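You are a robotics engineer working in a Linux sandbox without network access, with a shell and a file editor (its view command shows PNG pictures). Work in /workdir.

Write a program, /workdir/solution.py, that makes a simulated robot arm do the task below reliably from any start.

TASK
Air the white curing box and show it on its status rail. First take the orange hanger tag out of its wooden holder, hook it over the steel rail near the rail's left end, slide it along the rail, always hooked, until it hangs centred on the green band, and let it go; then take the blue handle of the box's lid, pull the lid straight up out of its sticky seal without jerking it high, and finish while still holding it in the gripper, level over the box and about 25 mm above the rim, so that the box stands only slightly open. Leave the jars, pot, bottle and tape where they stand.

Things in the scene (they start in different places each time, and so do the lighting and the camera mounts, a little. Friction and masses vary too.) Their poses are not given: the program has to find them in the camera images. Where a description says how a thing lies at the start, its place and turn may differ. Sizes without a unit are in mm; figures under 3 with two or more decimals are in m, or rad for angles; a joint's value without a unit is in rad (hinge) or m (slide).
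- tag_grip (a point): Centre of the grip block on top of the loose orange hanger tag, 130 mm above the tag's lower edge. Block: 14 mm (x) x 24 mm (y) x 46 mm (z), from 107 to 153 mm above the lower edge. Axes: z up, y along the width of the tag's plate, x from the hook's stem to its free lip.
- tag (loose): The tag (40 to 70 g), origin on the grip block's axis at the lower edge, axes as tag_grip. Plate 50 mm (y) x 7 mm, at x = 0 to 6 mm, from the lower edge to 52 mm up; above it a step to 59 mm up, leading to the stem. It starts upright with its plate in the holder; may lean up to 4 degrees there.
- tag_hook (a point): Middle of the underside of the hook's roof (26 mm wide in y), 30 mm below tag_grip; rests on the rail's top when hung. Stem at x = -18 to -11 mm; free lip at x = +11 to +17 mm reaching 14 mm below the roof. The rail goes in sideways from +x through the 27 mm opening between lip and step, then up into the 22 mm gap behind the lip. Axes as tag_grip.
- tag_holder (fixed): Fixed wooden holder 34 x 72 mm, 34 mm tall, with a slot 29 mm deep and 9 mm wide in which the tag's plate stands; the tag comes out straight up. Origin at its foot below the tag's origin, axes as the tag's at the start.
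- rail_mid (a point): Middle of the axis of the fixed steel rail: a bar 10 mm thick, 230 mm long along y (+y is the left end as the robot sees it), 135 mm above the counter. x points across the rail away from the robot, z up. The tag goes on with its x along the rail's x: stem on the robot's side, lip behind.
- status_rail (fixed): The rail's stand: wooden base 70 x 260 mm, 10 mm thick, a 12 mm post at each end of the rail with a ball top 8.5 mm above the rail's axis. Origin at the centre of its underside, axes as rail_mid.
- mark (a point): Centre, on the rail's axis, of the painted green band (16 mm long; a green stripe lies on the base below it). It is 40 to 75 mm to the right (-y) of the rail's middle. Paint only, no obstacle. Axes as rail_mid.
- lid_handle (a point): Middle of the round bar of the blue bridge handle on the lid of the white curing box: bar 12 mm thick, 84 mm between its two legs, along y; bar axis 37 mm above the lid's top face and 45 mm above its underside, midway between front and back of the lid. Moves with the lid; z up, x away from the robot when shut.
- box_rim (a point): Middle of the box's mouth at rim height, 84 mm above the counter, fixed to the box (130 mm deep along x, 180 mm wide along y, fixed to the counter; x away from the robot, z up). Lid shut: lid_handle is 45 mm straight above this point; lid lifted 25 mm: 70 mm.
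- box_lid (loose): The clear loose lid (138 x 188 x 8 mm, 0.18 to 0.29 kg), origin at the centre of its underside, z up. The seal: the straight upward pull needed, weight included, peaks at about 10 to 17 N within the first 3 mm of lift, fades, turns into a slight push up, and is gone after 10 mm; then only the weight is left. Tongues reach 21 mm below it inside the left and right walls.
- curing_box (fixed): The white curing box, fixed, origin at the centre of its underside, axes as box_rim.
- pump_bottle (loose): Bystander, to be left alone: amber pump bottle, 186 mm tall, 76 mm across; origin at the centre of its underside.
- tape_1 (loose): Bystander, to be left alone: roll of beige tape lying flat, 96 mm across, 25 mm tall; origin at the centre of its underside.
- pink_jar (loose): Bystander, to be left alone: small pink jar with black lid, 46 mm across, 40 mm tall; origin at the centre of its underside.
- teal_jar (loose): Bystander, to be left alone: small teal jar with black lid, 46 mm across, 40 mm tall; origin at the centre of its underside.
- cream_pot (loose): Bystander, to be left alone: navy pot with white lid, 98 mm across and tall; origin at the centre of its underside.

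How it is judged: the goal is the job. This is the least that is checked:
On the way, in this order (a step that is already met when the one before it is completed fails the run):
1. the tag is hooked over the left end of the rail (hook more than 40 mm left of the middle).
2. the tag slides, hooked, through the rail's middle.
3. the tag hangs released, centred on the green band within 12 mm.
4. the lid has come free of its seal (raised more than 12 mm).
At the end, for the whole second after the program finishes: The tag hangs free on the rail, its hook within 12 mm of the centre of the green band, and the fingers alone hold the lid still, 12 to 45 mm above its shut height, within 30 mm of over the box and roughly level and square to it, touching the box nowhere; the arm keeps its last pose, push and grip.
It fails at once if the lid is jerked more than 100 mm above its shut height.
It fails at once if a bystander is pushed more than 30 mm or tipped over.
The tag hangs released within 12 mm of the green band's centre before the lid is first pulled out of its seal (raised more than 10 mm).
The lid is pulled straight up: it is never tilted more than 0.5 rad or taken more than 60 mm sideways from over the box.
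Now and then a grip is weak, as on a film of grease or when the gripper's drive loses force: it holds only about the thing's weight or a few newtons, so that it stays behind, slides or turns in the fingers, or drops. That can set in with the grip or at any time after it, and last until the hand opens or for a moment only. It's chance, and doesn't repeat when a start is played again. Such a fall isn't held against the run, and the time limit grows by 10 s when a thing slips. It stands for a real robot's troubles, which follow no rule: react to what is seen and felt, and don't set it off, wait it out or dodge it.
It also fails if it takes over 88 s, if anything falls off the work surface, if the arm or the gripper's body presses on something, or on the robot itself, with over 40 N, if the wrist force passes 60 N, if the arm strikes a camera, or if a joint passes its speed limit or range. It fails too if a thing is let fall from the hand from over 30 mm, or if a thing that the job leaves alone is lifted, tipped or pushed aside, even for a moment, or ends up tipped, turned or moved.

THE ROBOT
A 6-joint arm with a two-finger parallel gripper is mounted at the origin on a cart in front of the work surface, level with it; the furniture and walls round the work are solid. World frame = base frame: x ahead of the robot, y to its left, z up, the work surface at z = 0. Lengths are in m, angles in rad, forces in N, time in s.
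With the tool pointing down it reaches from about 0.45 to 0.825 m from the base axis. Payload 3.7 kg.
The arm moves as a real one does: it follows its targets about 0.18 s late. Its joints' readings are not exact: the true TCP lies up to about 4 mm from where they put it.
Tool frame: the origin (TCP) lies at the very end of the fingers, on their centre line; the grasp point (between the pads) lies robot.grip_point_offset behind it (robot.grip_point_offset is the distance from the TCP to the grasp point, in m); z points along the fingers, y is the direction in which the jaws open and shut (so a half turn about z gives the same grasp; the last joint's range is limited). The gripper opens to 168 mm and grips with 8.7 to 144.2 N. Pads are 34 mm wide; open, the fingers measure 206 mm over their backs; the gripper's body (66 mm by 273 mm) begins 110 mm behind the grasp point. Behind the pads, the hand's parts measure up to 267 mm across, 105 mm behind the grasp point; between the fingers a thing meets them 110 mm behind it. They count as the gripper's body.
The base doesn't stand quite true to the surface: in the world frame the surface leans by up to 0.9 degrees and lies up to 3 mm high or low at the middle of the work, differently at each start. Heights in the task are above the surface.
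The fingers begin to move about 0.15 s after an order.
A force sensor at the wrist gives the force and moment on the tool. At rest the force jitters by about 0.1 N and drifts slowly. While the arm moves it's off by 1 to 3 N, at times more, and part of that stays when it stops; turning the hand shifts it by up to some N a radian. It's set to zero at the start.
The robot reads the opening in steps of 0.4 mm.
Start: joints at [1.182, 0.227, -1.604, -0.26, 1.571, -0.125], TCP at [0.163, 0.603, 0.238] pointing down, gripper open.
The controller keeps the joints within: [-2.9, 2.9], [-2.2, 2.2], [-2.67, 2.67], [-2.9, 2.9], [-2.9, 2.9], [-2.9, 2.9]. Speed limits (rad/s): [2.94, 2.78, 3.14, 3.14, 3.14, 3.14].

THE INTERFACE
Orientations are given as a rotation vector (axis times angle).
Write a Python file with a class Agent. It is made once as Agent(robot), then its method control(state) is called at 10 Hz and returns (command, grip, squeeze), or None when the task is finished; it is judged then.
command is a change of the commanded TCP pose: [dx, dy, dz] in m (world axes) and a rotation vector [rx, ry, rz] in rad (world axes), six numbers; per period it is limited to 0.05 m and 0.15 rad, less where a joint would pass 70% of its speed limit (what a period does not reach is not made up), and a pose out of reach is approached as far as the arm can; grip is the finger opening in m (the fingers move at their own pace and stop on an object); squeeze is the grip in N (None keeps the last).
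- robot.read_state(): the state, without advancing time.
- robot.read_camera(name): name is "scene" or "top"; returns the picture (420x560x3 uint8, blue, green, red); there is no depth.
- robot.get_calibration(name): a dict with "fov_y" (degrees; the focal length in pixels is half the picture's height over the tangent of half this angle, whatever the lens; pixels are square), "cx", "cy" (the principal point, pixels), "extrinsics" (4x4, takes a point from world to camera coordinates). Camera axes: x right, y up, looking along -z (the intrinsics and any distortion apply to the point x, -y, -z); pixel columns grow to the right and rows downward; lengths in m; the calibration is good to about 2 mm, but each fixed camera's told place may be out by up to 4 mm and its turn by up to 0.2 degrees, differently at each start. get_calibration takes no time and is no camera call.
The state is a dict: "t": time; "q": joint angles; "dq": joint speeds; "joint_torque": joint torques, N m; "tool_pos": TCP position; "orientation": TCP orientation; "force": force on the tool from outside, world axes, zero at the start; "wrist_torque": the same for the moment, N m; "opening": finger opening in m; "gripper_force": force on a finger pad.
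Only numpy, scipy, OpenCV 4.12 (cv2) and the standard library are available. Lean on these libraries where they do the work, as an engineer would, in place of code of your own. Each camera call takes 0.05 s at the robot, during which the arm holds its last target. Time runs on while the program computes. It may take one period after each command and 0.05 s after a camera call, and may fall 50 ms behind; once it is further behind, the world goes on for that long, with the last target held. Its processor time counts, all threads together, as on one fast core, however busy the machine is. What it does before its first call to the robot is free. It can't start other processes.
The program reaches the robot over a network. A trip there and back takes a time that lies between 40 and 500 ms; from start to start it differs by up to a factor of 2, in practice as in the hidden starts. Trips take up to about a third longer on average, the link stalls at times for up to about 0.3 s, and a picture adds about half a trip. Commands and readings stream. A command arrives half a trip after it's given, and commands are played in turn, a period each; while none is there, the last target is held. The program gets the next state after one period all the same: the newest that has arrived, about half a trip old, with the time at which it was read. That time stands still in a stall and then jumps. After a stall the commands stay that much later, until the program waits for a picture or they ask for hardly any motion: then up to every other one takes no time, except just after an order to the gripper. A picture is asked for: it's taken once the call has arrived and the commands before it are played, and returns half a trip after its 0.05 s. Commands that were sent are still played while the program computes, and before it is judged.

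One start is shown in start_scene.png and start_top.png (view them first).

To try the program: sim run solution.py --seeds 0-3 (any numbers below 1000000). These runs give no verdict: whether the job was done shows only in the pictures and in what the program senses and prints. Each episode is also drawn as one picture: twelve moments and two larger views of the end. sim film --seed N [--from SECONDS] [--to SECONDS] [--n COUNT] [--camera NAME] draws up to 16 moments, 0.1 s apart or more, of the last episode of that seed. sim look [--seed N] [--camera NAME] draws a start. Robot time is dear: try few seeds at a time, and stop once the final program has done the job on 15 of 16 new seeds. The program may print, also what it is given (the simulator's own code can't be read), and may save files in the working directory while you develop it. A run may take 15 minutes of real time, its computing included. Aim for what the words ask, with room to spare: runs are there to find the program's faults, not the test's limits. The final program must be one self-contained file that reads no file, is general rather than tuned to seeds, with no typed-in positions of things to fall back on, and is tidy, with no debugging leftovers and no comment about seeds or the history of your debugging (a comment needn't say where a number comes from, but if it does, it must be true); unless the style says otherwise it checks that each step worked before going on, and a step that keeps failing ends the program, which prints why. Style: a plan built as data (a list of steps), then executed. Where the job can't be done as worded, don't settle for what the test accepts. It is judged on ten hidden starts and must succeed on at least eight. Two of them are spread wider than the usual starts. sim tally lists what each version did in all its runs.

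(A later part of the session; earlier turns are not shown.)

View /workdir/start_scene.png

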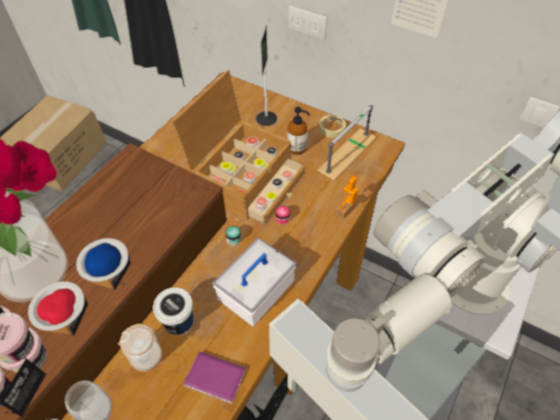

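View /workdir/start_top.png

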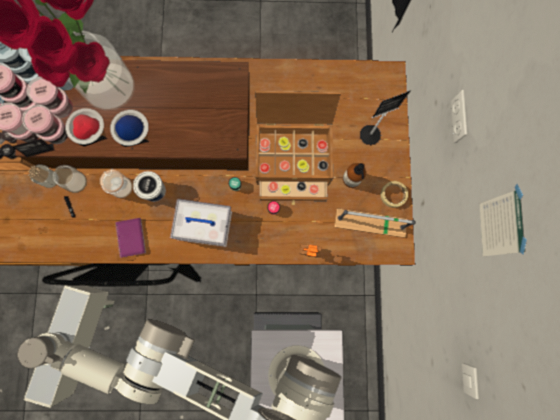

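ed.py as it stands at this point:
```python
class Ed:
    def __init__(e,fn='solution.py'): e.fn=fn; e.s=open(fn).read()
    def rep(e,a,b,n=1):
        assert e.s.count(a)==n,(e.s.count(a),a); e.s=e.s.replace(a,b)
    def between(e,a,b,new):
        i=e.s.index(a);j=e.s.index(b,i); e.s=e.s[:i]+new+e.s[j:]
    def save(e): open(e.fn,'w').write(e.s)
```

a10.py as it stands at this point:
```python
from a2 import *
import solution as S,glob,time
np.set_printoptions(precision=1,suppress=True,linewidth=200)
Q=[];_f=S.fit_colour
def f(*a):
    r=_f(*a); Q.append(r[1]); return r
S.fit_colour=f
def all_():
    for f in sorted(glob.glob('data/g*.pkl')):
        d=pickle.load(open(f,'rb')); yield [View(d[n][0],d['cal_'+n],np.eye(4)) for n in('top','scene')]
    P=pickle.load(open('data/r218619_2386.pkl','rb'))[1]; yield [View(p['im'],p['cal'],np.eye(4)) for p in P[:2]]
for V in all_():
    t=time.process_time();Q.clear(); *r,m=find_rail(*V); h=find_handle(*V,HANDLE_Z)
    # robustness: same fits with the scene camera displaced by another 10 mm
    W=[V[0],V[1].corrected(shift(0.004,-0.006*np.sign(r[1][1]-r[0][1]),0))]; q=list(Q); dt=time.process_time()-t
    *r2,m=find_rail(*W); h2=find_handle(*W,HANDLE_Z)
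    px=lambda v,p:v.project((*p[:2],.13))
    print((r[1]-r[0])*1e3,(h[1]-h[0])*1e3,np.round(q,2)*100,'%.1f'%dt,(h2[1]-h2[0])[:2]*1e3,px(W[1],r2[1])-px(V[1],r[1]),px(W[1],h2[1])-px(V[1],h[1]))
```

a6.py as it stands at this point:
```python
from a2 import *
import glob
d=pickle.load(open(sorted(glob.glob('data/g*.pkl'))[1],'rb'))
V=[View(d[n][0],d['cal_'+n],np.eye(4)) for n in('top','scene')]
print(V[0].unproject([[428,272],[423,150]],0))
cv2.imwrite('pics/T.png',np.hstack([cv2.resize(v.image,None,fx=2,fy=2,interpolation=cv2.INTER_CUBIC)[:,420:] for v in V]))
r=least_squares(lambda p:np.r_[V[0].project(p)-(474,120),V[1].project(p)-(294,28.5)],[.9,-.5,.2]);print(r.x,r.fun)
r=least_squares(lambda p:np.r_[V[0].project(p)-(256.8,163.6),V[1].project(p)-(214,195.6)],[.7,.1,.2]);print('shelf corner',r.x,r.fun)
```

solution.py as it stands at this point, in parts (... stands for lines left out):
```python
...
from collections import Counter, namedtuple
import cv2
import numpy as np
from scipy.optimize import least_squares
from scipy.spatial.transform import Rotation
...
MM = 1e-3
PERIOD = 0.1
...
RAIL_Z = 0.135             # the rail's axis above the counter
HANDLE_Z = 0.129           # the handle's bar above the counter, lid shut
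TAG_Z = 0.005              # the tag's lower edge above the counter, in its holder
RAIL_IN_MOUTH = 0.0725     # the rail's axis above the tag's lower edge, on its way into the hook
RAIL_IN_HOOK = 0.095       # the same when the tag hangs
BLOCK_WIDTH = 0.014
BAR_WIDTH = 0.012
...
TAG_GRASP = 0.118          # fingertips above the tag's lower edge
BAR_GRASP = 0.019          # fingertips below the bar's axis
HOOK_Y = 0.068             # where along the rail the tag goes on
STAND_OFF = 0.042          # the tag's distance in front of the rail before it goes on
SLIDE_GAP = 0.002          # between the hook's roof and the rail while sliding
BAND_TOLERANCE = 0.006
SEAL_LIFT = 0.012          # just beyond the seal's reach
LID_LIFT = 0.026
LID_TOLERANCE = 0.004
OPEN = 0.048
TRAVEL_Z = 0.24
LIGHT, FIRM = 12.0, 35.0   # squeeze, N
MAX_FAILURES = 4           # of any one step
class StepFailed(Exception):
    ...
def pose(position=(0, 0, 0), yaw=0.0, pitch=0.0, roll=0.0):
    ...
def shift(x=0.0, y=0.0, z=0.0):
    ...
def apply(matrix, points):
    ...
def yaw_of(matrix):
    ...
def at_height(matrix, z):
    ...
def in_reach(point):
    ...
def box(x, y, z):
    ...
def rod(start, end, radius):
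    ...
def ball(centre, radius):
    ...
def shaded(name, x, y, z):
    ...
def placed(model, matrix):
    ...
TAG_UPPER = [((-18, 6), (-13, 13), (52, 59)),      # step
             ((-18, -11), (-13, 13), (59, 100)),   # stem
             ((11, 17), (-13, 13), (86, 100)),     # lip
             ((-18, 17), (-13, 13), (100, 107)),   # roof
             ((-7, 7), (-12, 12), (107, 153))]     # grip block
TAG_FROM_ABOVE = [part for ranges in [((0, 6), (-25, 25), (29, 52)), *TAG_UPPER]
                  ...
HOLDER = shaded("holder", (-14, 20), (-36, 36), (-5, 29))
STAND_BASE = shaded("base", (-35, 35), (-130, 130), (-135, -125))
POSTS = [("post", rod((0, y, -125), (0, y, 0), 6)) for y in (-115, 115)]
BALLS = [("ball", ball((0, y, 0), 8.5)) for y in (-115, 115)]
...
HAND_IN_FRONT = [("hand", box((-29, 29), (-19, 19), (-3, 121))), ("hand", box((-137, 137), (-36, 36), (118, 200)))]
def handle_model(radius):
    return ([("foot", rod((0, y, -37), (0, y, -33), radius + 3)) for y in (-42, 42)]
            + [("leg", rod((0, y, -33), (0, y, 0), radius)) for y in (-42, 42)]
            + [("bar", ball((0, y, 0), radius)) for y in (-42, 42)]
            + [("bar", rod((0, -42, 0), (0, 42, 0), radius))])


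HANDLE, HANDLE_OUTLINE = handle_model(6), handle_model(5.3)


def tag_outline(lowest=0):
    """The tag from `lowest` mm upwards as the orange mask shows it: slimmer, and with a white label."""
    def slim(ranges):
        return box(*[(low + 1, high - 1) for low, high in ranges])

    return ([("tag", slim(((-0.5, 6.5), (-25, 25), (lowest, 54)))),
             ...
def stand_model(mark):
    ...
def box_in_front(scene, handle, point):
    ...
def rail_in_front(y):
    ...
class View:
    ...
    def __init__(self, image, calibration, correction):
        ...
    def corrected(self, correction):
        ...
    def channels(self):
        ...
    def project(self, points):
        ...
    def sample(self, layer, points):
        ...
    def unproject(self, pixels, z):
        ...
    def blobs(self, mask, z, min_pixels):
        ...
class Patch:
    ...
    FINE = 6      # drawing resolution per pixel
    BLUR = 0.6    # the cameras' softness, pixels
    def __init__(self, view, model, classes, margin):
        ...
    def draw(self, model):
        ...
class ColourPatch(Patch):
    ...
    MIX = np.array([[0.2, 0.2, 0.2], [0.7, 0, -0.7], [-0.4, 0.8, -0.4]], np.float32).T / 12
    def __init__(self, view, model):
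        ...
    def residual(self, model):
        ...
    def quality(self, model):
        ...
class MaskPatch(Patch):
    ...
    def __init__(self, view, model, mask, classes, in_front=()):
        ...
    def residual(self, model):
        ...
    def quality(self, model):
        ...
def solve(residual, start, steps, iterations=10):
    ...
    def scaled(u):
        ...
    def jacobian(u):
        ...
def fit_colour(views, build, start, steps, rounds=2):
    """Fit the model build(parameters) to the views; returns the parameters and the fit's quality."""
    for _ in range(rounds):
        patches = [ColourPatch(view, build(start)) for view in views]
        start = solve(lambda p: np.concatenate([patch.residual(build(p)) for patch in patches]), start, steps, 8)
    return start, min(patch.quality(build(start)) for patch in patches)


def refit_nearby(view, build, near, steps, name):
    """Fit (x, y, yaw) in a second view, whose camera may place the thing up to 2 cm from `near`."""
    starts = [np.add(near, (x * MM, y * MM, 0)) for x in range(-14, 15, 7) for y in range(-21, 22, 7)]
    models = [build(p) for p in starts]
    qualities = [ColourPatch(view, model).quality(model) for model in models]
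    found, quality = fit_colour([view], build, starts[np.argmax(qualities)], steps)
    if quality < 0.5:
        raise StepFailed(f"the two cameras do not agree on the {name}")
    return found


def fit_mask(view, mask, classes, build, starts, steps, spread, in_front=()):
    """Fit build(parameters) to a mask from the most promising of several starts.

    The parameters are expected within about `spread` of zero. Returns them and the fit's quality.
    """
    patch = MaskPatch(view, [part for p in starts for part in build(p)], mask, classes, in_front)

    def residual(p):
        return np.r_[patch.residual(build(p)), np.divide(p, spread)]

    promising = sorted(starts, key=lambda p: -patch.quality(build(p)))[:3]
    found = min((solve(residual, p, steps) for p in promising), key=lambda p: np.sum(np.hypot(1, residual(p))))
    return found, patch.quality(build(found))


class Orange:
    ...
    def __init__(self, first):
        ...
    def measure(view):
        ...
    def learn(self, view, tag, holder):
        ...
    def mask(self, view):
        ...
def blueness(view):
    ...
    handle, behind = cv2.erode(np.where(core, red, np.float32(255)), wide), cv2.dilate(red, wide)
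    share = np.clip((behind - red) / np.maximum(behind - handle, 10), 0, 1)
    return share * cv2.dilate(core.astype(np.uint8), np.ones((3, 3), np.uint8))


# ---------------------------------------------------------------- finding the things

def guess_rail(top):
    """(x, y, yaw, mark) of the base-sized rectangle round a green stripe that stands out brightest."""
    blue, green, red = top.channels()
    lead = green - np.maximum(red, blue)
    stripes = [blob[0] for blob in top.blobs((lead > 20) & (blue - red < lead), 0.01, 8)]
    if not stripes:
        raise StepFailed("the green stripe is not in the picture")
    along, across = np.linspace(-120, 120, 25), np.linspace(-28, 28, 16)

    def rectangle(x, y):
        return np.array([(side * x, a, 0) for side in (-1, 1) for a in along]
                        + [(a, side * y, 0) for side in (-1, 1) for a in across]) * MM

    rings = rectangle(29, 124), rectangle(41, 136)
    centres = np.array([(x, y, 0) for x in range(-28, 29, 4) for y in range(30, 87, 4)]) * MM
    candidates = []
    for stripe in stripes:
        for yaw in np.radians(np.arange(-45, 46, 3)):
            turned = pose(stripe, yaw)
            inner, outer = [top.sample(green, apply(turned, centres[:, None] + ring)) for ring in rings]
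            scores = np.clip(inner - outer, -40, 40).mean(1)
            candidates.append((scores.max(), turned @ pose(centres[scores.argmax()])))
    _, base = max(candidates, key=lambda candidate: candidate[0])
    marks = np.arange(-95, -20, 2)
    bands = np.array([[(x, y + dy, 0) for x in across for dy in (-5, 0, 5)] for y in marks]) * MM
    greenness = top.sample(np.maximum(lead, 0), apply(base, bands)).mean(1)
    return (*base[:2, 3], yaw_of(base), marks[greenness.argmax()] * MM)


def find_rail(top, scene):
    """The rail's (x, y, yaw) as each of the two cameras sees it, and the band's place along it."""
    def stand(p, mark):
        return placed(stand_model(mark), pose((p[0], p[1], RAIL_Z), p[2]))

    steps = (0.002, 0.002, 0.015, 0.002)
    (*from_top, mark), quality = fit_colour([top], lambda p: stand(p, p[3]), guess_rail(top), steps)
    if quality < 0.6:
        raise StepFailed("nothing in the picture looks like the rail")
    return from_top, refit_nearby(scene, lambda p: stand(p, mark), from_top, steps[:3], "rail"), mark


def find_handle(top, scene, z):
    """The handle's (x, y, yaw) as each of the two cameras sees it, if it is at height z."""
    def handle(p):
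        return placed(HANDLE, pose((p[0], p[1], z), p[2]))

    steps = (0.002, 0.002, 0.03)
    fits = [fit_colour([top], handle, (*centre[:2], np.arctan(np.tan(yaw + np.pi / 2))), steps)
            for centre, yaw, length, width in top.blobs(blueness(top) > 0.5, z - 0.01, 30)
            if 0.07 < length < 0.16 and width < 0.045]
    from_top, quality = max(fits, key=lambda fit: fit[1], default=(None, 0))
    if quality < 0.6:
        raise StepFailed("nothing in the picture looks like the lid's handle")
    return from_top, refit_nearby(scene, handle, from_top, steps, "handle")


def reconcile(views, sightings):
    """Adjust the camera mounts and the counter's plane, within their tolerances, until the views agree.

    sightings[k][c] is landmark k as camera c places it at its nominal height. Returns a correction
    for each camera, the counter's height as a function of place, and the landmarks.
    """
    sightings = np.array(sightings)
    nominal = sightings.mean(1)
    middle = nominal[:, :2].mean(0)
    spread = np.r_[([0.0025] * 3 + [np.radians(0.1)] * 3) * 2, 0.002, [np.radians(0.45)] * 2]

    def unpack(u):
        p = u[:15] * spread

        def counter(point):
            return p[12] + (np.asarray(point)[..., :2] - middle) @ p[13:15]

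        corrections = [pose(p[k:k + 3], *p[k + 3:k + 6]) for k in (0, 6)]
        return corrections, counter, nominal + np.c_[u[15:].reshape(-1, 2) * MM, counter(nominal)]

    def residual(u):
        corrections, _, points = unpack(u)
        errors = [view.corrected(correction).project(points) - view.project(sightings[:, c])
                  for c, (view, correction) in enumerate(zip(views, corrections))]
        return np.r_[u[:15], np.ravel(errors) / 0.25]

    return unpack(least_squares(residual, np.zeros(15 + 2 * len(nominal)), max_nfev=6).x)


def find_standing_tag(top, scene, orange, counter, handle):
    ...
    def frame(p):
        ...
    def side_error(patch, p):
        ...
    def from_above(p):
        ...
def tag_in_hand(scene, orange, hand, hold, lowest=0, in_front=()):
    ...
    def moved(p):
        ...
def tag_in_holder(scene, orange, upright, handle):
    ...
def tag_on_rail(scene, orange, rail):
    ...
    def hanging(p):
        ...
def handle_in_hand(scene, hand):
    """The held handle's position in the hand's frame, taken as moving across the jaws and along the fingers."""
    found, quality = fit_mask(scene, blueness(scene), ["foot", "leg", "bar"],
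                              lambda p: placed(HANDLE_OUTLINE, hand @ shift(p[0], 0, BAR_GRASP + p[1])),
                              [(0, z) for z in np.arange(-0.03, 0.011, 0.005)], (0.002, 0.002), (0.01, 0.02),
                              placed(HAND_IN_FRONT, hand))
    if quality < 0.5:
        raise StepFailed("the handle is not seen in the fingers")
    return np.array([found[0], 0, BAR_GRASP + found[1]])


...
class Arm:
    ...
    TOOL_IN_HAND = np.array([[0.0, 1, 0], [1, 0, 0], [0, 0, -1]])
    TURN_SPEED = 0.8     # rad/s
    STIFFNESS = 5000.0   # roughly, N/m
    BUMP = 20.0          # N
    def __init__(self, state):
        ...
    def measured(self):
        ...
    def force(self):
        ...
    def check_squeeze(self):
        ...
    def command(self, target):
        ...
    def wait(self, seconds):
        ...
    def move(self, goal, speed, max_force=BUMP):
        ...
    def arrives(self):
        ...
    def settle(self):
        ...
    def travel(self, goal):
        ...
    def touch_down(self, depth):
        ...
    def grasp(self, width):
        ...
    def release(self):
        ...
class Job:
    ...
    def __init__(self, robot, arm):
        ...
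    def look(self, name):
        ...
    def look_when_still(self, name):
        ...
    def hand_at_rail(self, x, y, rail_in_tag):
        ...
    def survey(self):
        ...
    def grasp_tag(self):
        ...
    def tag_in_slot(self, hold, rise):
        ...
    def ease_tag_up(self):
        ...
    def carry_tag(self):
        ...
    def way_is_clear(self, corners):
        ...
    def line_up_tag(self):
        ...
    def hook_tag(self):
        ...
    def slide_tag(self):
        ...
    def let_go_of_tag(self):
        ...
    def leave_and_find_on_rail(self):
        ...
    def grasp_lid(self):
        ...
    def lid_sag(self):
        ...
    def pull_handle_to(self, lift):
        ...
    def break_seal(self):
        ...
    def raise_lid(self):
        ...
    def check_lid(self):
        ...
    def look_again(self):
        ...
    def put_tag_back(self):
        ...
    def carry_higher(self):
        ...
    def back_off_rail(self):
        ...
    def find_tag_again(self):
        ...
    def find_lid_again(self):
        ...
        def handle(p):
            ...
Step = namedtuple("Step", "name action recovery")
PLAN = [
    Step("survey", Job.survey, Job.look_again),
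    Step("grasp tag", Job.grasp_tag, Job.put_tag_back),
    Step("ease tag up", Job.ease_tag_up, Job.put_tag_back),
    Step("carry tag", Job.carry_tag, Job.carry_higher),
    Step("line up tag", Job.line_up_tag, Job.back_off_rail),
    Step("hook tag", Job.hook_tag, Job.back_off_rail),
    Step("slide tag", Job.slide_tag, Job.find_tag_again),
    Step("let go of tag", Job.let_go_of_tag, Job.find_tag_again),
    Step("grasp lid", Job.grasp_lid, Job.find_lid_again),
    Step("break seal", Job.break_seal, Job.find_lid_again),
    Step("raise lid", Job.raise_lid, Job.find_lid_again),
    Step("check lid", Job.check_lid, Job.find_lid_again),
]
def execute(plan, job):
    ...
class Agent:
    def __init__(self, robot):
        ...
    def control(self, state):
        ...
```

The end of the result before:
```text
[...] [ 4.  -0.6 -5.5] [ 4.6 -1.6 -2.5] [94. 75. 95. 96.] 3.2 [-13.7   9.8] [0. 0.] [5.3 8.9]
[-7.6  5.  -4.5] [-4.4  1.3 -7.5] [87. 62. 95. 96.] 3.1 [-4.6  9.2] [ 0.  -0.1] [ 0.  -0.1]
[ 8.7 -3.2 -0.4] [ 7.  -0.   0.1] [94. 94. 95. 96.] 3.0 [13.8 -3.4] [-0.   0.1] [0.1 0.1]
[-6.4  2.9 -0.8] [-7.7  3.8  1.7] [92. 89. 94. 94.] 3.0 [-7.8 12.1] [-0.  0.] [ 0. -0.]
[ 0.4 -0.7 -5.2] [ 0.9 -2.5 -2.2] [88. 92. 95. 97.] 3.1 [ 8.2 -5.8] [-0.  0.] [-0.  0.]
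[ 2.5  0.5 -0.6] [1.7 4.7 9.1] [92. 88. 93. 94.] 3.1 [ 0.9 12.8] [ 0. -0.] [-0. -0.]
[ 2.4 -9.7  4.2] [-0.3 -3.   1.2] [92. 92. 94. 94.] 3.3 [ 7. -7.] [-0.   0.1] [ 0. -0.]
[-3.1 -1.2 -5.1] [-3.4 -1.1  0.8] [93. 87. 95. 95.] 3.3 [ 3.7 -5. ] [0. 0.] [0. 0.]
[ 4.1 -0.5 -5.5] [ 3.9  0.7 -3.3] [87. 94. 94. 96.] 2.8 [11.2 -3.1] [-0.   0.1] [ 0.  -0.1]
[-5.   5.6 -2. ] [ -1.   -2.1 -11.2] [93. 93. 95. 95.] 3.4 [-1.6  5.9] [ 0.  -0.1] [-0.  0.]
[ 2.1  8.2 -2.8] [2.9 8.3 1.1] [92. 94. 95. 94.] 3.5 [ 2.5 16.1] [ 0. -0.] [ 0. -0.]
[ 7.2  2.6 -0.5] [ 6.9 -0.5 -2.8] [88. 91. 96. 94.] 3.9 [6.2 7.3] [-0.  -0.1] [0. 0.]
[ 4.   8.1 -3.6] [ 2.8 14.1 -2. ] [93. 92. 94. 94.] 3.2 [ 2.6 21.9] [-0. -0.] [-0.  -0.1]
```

```bash
cd /workdir; python3 - <<'E'
from ed import *
e=Ed()
e.between("def refit_nearby","def fit_mask(","")
e.between("    return from_top, refit_nearby(scene, lambda p: stand","\n\ndef find_handle",'''    starts = [np.add(from_top, offset) for offset in CAMERA_OFFSETS]
    start = max(starts, key=lambda p: ColourPatch(scene, stand(p, mark)).quality(stand(p, mark)))
    from_scene, quality = fit_colour([scene], lambda p: stand(p, mark), start, steps[:3])
    if quality < 0.4:
        raise StepFailed("the two cameras do not agree on the rail")
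    return from_top, from_scene, mark
''')
e.between("    return from_top, refit_nearby(scene, handle","\n\ndef reconcile",'''    offset, _ = fit_mask(scene, blueness(scene), HANDLE_CLASSES, lambda p: handle(from_top + p), CAMERA_OFFSETS,
                         steps, (0.02, 0.02, 0.02))
    from_scene, quality = fit_colour([scene], handle, from_top + offset, steps)
    if quality < 0.6:
        raise StepFailed("the two cameras do not agree on the lid's handle")
    return from_top, from_scene
''')
e.rep("def guess_rail",'''# Changes of (x, y, yaw) from which to seek in one camera what the other has found.
CAMERA_OFFSETS = [np.array([x, y, 0]) * MM for x in (-9, 0, 9) for y in (-18, -9, 0, 9, 18)]


def guess_rail''')
e.rep('blueness(scene), ["foot", "leg", "bar"],','blueness(scene), HANDLE_CLASSES,')
e.rep("handle_model(5.3)\n",'handle_model(5.3)\nHANDLE_CLASSES = ["foot", "leg", "bar"]\n')
e.save()
E
OMP_NUM_THREADS=1 python3 a10.py; mv data/r*.pkl old; cat solution.py devtail.py > dev.py; sim run dev.py --seeds 109
```

```text
[4.8 1.2 2.1] [ 5.3 -1.4 11.2] [83. 86. 93. 94.] 2.6 [4.9 6.8] [ 0. -0.] [0. 0.]
[-10.2   3.7  -3.4] [-8.  -1.6  2.6] [84. 89. 93. 96.] 2.4 [-8.5  6.4] [-0. -0.] [-0.   0.1]
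[2.7 5.  7.2] [ 3.4  4.8 -4.2] [96. 91. 93. 95.] 2.6 [ 2.8 13. ] [ 0. -0.] [-0.1  0.1]
[-5.6 14.4  1.9] [-5.3  5.3  4.9] [87. 89. 93. 94.] 2.8 [-5.9 13.4] [ 0.  -0.1] [-0.1  0.1]
[ 8.5 -5.5  3.1] [ 4.5 -1.6 11.6] [93. 94. 94. 96.] 2.7 [11.6 -5.8] [0.  0.1] [ 0.1 -0.1]
[6.6 1.1 5.3] [ 5.3 -1.1  6.4] [96. 94. 95. 94.] 3.0 [4.9 6.8] [ 0. -0.] [0. 0.]
[ 4.  -0.7 -5.4] [ 4.6 -1.8 -5.4] [94. 75. 95. 96.] 2.6 [11.5 -5.6] [-0.   0.1] [ 0.1 -0. ]
[-7.5  4.9 -3.8] [-4.4  1.1 -8.5] [87. 62. 95. 96.] 3.2 [-4.7  9.6] [ 0. -0.] [-0.   0.1]
[ 8.7 -3.2 -1.6] [ 6.4 -0.1  1.1] [94. 95. 95. 96.] 2.7 [13.9 -3.6] [-0.   0.1] [-0.  -0.1]
[-6.4  3.  -0.6] [-7.5  3.4  5.6] [92. 89. 94. 94.] 2.7 [-7.7 12. ] [-0. -0.] [0. 0.]
[ 0.4 -0.7 -5.2] [ 0.9 -2.5  0.1] [88. 92. 95. 97.] 2.8 [ 8.1 -5.7] [-0.  0.] [-0.  0.]
[ 2.5  0.5 -0.6] [1.8 4.6 7.8] [92. 88. 93. 94.] 2.7 [ 0.8 12.3] [ 0.  -0.1] [ 0.1 -0.1]
[ 2.3 -9.4  3.4] [-0.3 -3.  -1.3] [92. 92. 94. 94.] 3.4 [ 7.1 -6.9] [-0.   0.1] [-0.  0.]
[-3.1 -1.2 -5.1] [-3.5 -1.2  0.1] [93. 87. 95. 95.] 2.4 [ 3.7 -5. ] [-0.  0.] [-0.  0.]
[ 4.  -0.4 -3.9] [ 3.9  0.7 -5.5] [87. 94. 94. 96.] 2.7 [11.2 -3. ] [-0.1  0.1] [-0. -0.]
[-4.9  5.3 -2.9] [ -1.  -2. -12.] [93. 93. 95. 95.] 3.1 [-1.6  5.9] [-0. -0.] [-0.  0.]
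[ 2.1  8.2 -2.6] [2.9 8.2 2.4] [92. 94. 95. 94.] 3.4 [ 2.5 16. ] [ 0. -0.] [-0.  -0.1]
[ 7.3  2.5 -1. ] [ 6.8 -0.4  1.3] [88. 91. 96. 94.] 3.2 [6.5 6.7] [-0. -0.] [ 0.1 -0.3]
[ 4.   8.  -3.9] [ 2.8 14.  -4.8] [93. 92. 94. 95.] 3.5 [ 2.6 21.9] [ 0. -0.] [-0.1  0. ]
seed 109: ran (63.46 s, 4.58 s of it while the program computed)
  peaks (forces smoothed over 0.04 s; joint_speed as a share of its limit): {'wrist_N': 13.37, 'joint_speed': 0.36}
  printed:
      [0.0] survey Fmax 0.0 fit[ 2.8 13.9 -4.6] q0.97
      [0.0] grasp tag Fmax 3.5
      [7.6] ease tag up Fmax 6.0 fit[  2.2  -0.4 -27.7] q0.97 fit[-0.3  0.5  3.1] q0.97
      [9.4] carry tag Fmax 2.7
      [12.0] line up tag Fmax 1.7 fit[ 0.8  4.2 -1.6] q0.95
      [12.9] hook tag Fmax 4.4 touch True 5.2
      [17.9] slide tag Fmax 9.3 touch True 0.1
      [23.0] let go of tag Fmax 8.7 fit[  1.3 -68.4  19.5  54.1] q0.98
      [25.2] grasp lid Fmax 4.3 fit[0.7 0. ] q0.99
      [31.8] break seal Fmax 1.8 fit[  0.7 -12. ] q0.98
    33.9 s, break seal: the handle has slid 12 mm in the fingers
      [33.9] RECOVER break seal Fmax 3.2 fit[0.3 0.  0.2] q0.97
      [37.6] grasp lid Fmax 3.1 fit[ 0.8 -0.8] q0.99
      [44.0] break seal Fmax 2.6 fit[  0.7 -12. ] q0.99
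    46.0 s, break seal: the handle has slid 11 mm in the fingers
      [46.0] RECOVER break seal Fmax 3.7 fit[ 0.2  0.1 -4. ] q0.97
      [49.8] grasp lid Fmax 5.1 fit[ 1.4 -2.2] q0.98
      [55.6] break seal Fmax 12.6 fit[ 1.2 -1.7] q0.99
      [57.7] raise lid Fmax 2.8
      [59.7] check lid Fmax 2.6 fit[ 1.3 -1. ] q0.99 fit[ 1.2 -1.5] q0.99
    Done: the tag hangs on the green band and the lid is held ajar.
    data/r219166_2553.pkl mark -64.1 rail [ 560.9 -283.8  137.8] tag [430.7  -2.1   4.5] -22 q3 -2.43 Fz -2.5
seed 109 drawn, picture: /workdir/pics/film_54_109.png
1 run
```

```bash
cd /workdir; python3 - <<'E'
import ast,re
s=open('solution.py').read(); t=ast.parse(s)
names={n.name for n in ast.walk(t) if isinstance(n,(ast.FunctionDef,ast.ClassDef))}|{n.id for n in ast.walk(t) if isinstance(n,ast.Name) and isinstance(n.ctx,ast.Store)}
print('used once:',[n for n in names if len(re.findall(r'\b'+n+r'\b',s))<2], 'longest',max(map(len,s.split('\n'))), len(s.split('\n')))
E
grep -n -i "seed\|debug\|open(" solution.py; sim run solution.py --seeds 200-207 | grep -v "drawn\|printed"; sim run solution.py --seeds 208-215 | grep -v "drawn\|printed"
```

```text
used once: ['Agent', 'control'] longest 117 997
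seed 200: ran (50.77 s, 4.5 s of it while the program computed)
  peaks (forces smoothed over 0.04 s; joint_speed as a share of its limit): {'wrist_N': 13.24, 'joint_speed': 0.33}
    21.8 s, hook tag: the rail is not felt under the hook
    Done: the tag hangs on the green band and the lid is held ajar.
seed 201: ran (40.48 s, 4.22 s of it while the program computed)
  peaks (forces smoothed over 0.04 s; joint_speed as a share of its limit): {'wrist_N': 12.78, 'joint_speed': 0.33}
    Done: the tag hangs on the green band and the lid is held ajar.
seed 202: ran (40.91 s, 3.24 s of it while the program computed)
  peaks (forces smoothed over 0.04 s; joint_speed as a share of its limit): {'wrist_N': 14.08, 'joint_speed': 0.35}
    Done: the tag hangs on the green band and the lid is held ajar.
seed 203: ran (40.34 s, 4.05 s of it while the program computed)
  peaks (forces smoothed over 0.04 s; joint_speed as a share of its limit): {'wrist_N': 13.14, 'joint_speed': 0.36}
    Done: the tag hangs on the green band and the lid is held ajar.
seed 204: ran (40.99 s, 4.92 s of it while the program computed)
  peaks (forces smoothed over 0.04 s; joint_speed as a share of its limit): {'wrist_N': 13.73, 'joint_speed': 0.46}
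    Done: the tag hangs on the green band and the lid is held ajar.
seed 205: ran (39.02 s, 3.27 s of it while the program computed)
  peaks (forces smoothed over 0.04 s; joint_speed as a share of its limit): {'wrist_N': 13.18, 'joint_speed': 0.35}
    Done: the tag hangs on the green band and the lid is held ajar.
seed 206: ran (38.4 s, 3.82 s of it while the program computed)
  peaks (forces smoothed over 0.04 s; joint_speed as a share of its limit): {'wrist_N': 12.41, 'joint_speed': 0.34}
    Done: the tag hangs on the green band and the lid is held ajar.
seed 207: ran (39.28 s, 3.64 s of it while the program computed)
  peaks (forces smoothed over 0.04 s; joint_speed as a share of its limit): {'wrist_N': 13.55, 'joint_speed': 0.37}
    Done: the tag hangs on the green band and the lid is held ajar.
8 run
seed 208: ran (39.92 s, 3.22 s of it while the program computed)
  peaks (forces smoothed over 0.04 s; joint_speed as a share of its limit): {'wrist_N': 12.57, 'joint_speed': 0.45}
    Done: the tag hangs on the green band and the lid is held ajar.
seed 209: ran (38.37 s, 3.8 s of it while the program computed)
  peaks (forces smoothed over 0.04 s; joint_speed as a share of its limit): {'wrist_N': 14.66, 'joint_speed': 0.38}
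    Done: the tag hangs on the green band and the lid is held ajar.
seed 210: ran (41.67 s, 5.09 s of it while the program computed)
  peaks (forces smoothed over 0.04 s; joint_speed as a share of its limit): {'wrist_N': 12.43, 'joint_speed': 0.39}
    Done: the tag hangs on the green band and the lid is held ajar.
seed 211: ran (40.4 s, 3.72 s of it while the program computed)
  peaks (forces smoothed over 0.04 s; joint_speed as a share of its limit): {'wrist_N': 12.93, 'joint_speed': 0.44}
    Done: the tag hangs on the green band and the lid is held ajar.
seed 212: ran (39.11 s, 3.1 s of it while the program computed)
  peaks (forces smoothed over 0.04 s; joint_speed as a share of its limit): {'wrist_N': 12.23, 'joint_speed': 0.38}
    Done: the tag hangs on the green band and the lid is held ajar.
seed 213: ran (41.1 s, 3.48 s of it while the program computed)
  peaks (forces smoothed over 0.04 s; joint_speed as a share of its limit): {'wrist_N': 13.16, 'joint_speed': 0.42}
    Done: the tag hangs on the green band and the lid is held ajar.
seed 214: ran (53.93 s, 4.75 s of it while the program computed)
  peaks (forces smoothed over 0.04 s; joint_speed as a share of its limit): {'wrist_N': 13.32, 'joint_speed': 0.39}
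    37.5 s, check lid: the handle has slid 6 mm in the fingers
    Done: the tag hangs on the green band and the lid is held ajar.
seed 215: ran (41.27 s, 3.4 s of it while the program computed)
  peaks (forces smoothed over 0.04 s; joint_speed as a share of its limit): {'wrist_N': 12.84, 'joint_speed': 0.41}
    Done: the tag hangs on the green band and the lid is held ajar.
8 run
```

```bash
cd /workdir; python3 - <<'E'
import cv2,glob,numpy as np
T=[]
for s in range(200,216):
    im=cv2.imread(glob.glob(f'pics/film_*_{s}.png')[0])
    a=cv2.resize(im[860:980,340:470],None,fx=2.5,fy=2.5,interpolation=cv2.INTER_CUBIC); b=cv2.resize(im[930:1050,820:940],None,fx=2.5,fy=2.5,interpolation=cv2.INTER_CUBIC)
    t=np.hstack([a,b]); cv2.putText(t,str(s),(3,18),0,.7,(255,255,0),2); T.append(t)
T+=[T[0]*0]*2
cv2.imwrite('pics/T.png',np.vstack([np.hstack(T[i:i+3]) for i in range(0,18,3)]))
E
sim film --seed 200 --from 15 --to 37 --n 12; sim tally; grep -n "^def \|^class \|    def " solution.py | awk '{print $2,$3}' | cut -d'(' -f1 | sort | uniq -d; wc -l solution.py
```

View /workdir/pics/T.png

```text
picture: /workdir/pics/part_1_200.png
version 1, grab.py: 2 runs, on seeds 0-1; peak wrist force 0 N, highest fall 0 mm, largest shift of a thing to be left alone 0 mm
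version 2, grab.py: 16 runs, on seeds 2-17; peak wrist force 0 N, highest fall 0 mm, largest shift of a thing to be left alone 0 mm
version 3, probe.py: 1 runs, on seeds 0; peak wrist force 30 N, highest fall 1 mm, largest shift of a thing to be left alone 0 mm
version 4, dev.py: 4 runs, on seeds 0-3; peak wrist force 14 N, highest fall 0 mm, largest shift of a thing to be left alone 0 mm
version 5, dev.py: 8 runs, on seeds 4-11; peak wrist force 33 N, highest fall 0 mm, largest shift of a thing to be left alone 0 mm
version 6, dev1.py: 2 runs, on seeds 12-13; peak wrist force 21 N, highest fall 11 mm, largest shift of a thing to be left alone 0 mm
version 7, dev2.py: 2 runs, on seeds 14-15; peak wrist force 13 N, highest fall 0 mm, largest shift of a thing to be left alone 0 mm
version 8, reach.py: 1 runs, on seeds 15; peak wrist force 2 N, highest fall 0 mm, largest shift of a thing to be left alone 0 mm
version 9, solution.py: 16 runs, on seeds 100-115; peak wrist force 14 N, highest fall 1 mm, largest shift of a thing to be left alone 0 mm
version 10, dev.py: 1 runs, on seeds 109; peak wrist force 8 N, highest fall 1 mm, largest shift of a thing to be left alone 0 mm
version 11, dev.py: 1 runs, on seeds 109; peak wrist force 13 N, highest fall 0 mm, largest shift of a thing to be left alone 0 mm
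version 12, solution.py as it stands: 16 runs, on seeds 200-215; peak wrist force 15 N, highest fall 0 mm, largest shift of a thing to be left alone 0 mm
def __init__
def handle
def quality
def residual
996 solution.py
```

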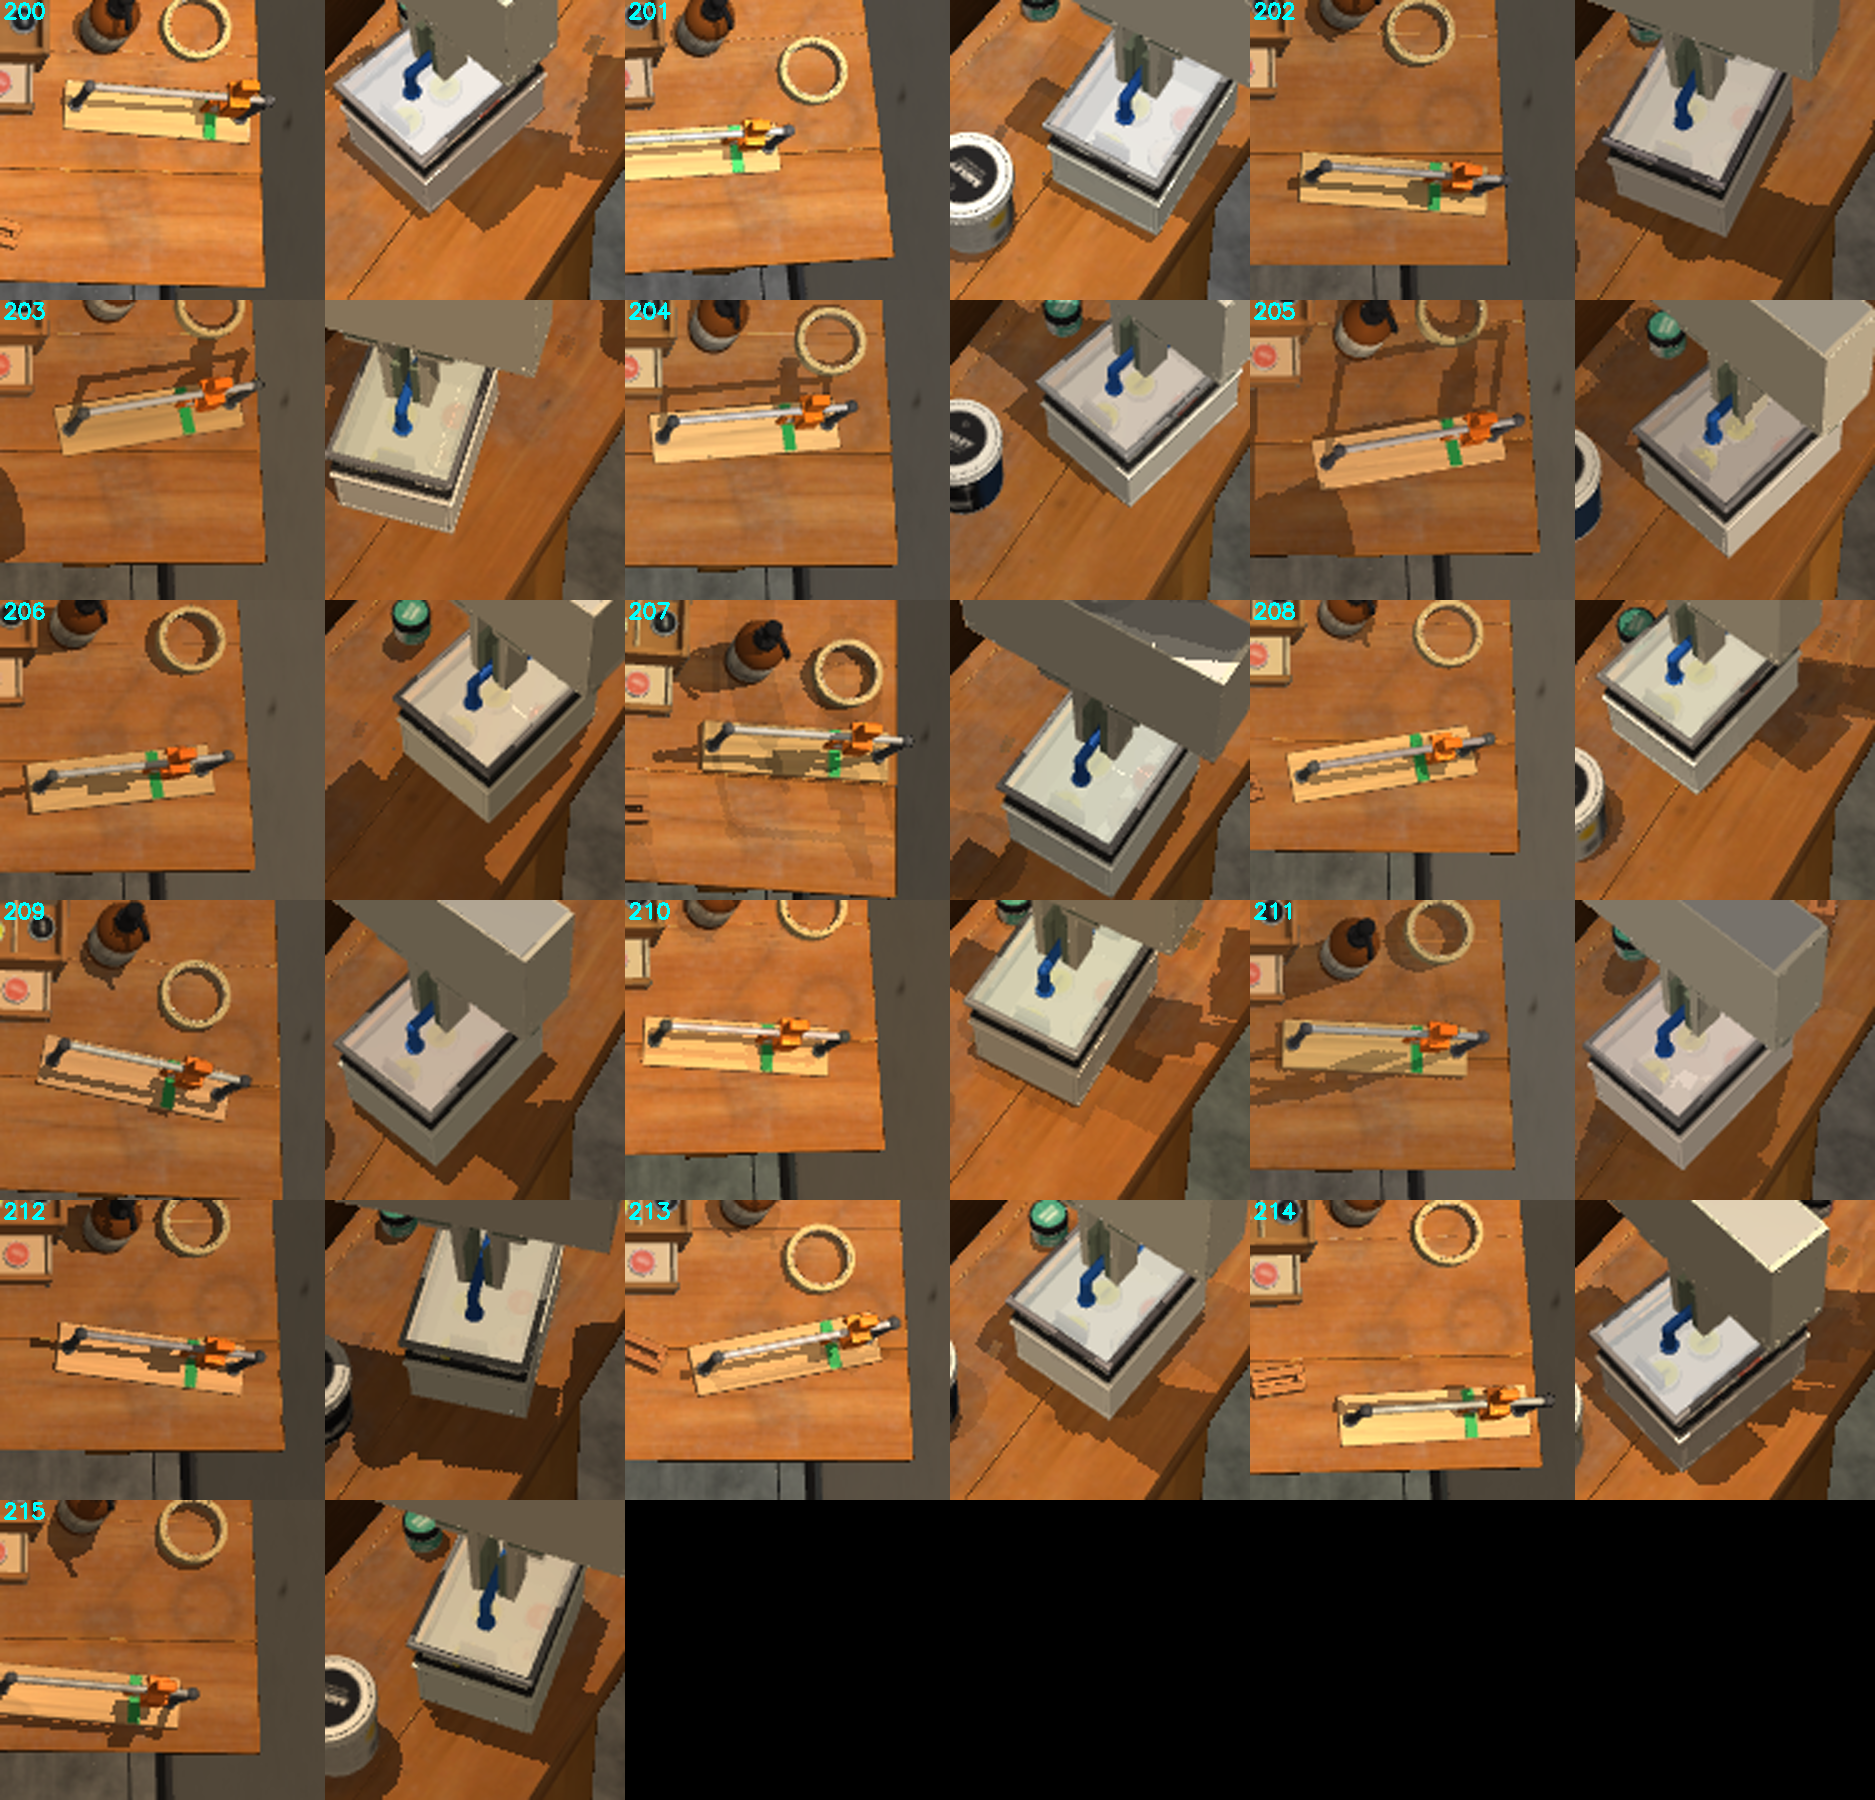

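View /workdir/pics/part_1_200.png

```bash
cd /workdir; mkdir -p dev; mv a[0-9]*.py t[0-9].py v.py vis.py ed.py dev*.py inj*.py probe.py reach.py grab.py data old dev/; rm -rf __pycache__; ls; sim tally | tail -1
```

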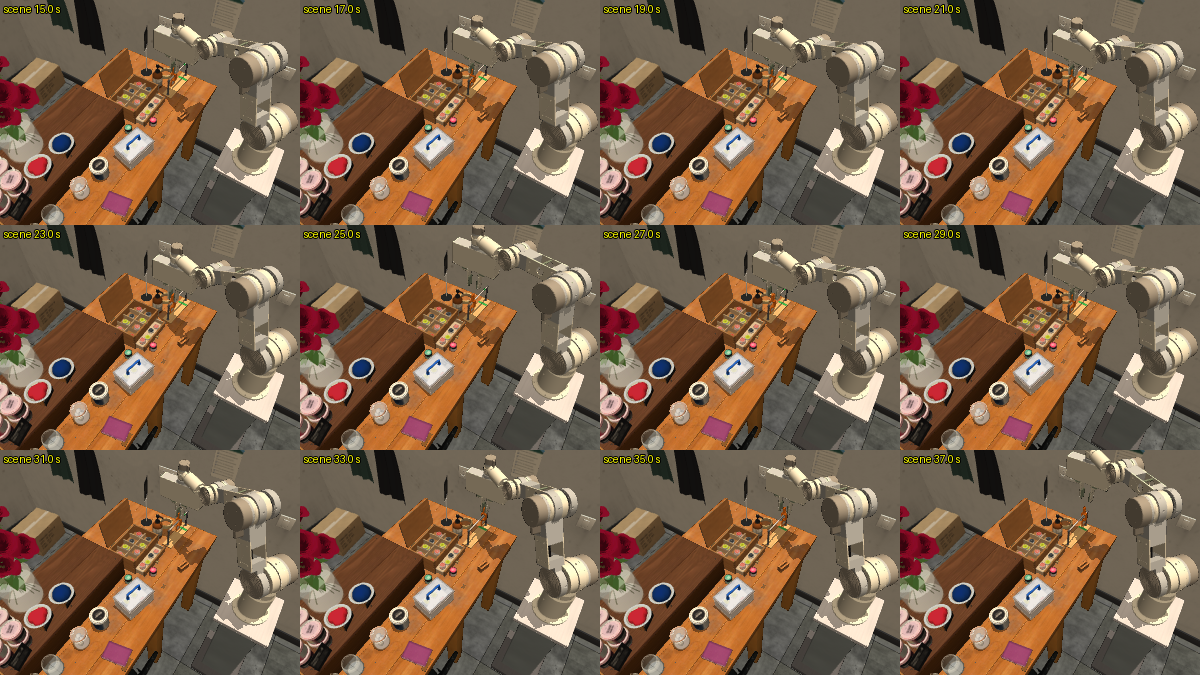

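```text
dev
pics
solution.py
start_scene.png
start_top.png
version 12, solution.py as it stands: 16 runs, on seeds 200-215; peak wrist force 15 N, highest fall 0 mm, largest shift of a thing to be left alone 0 mm
```

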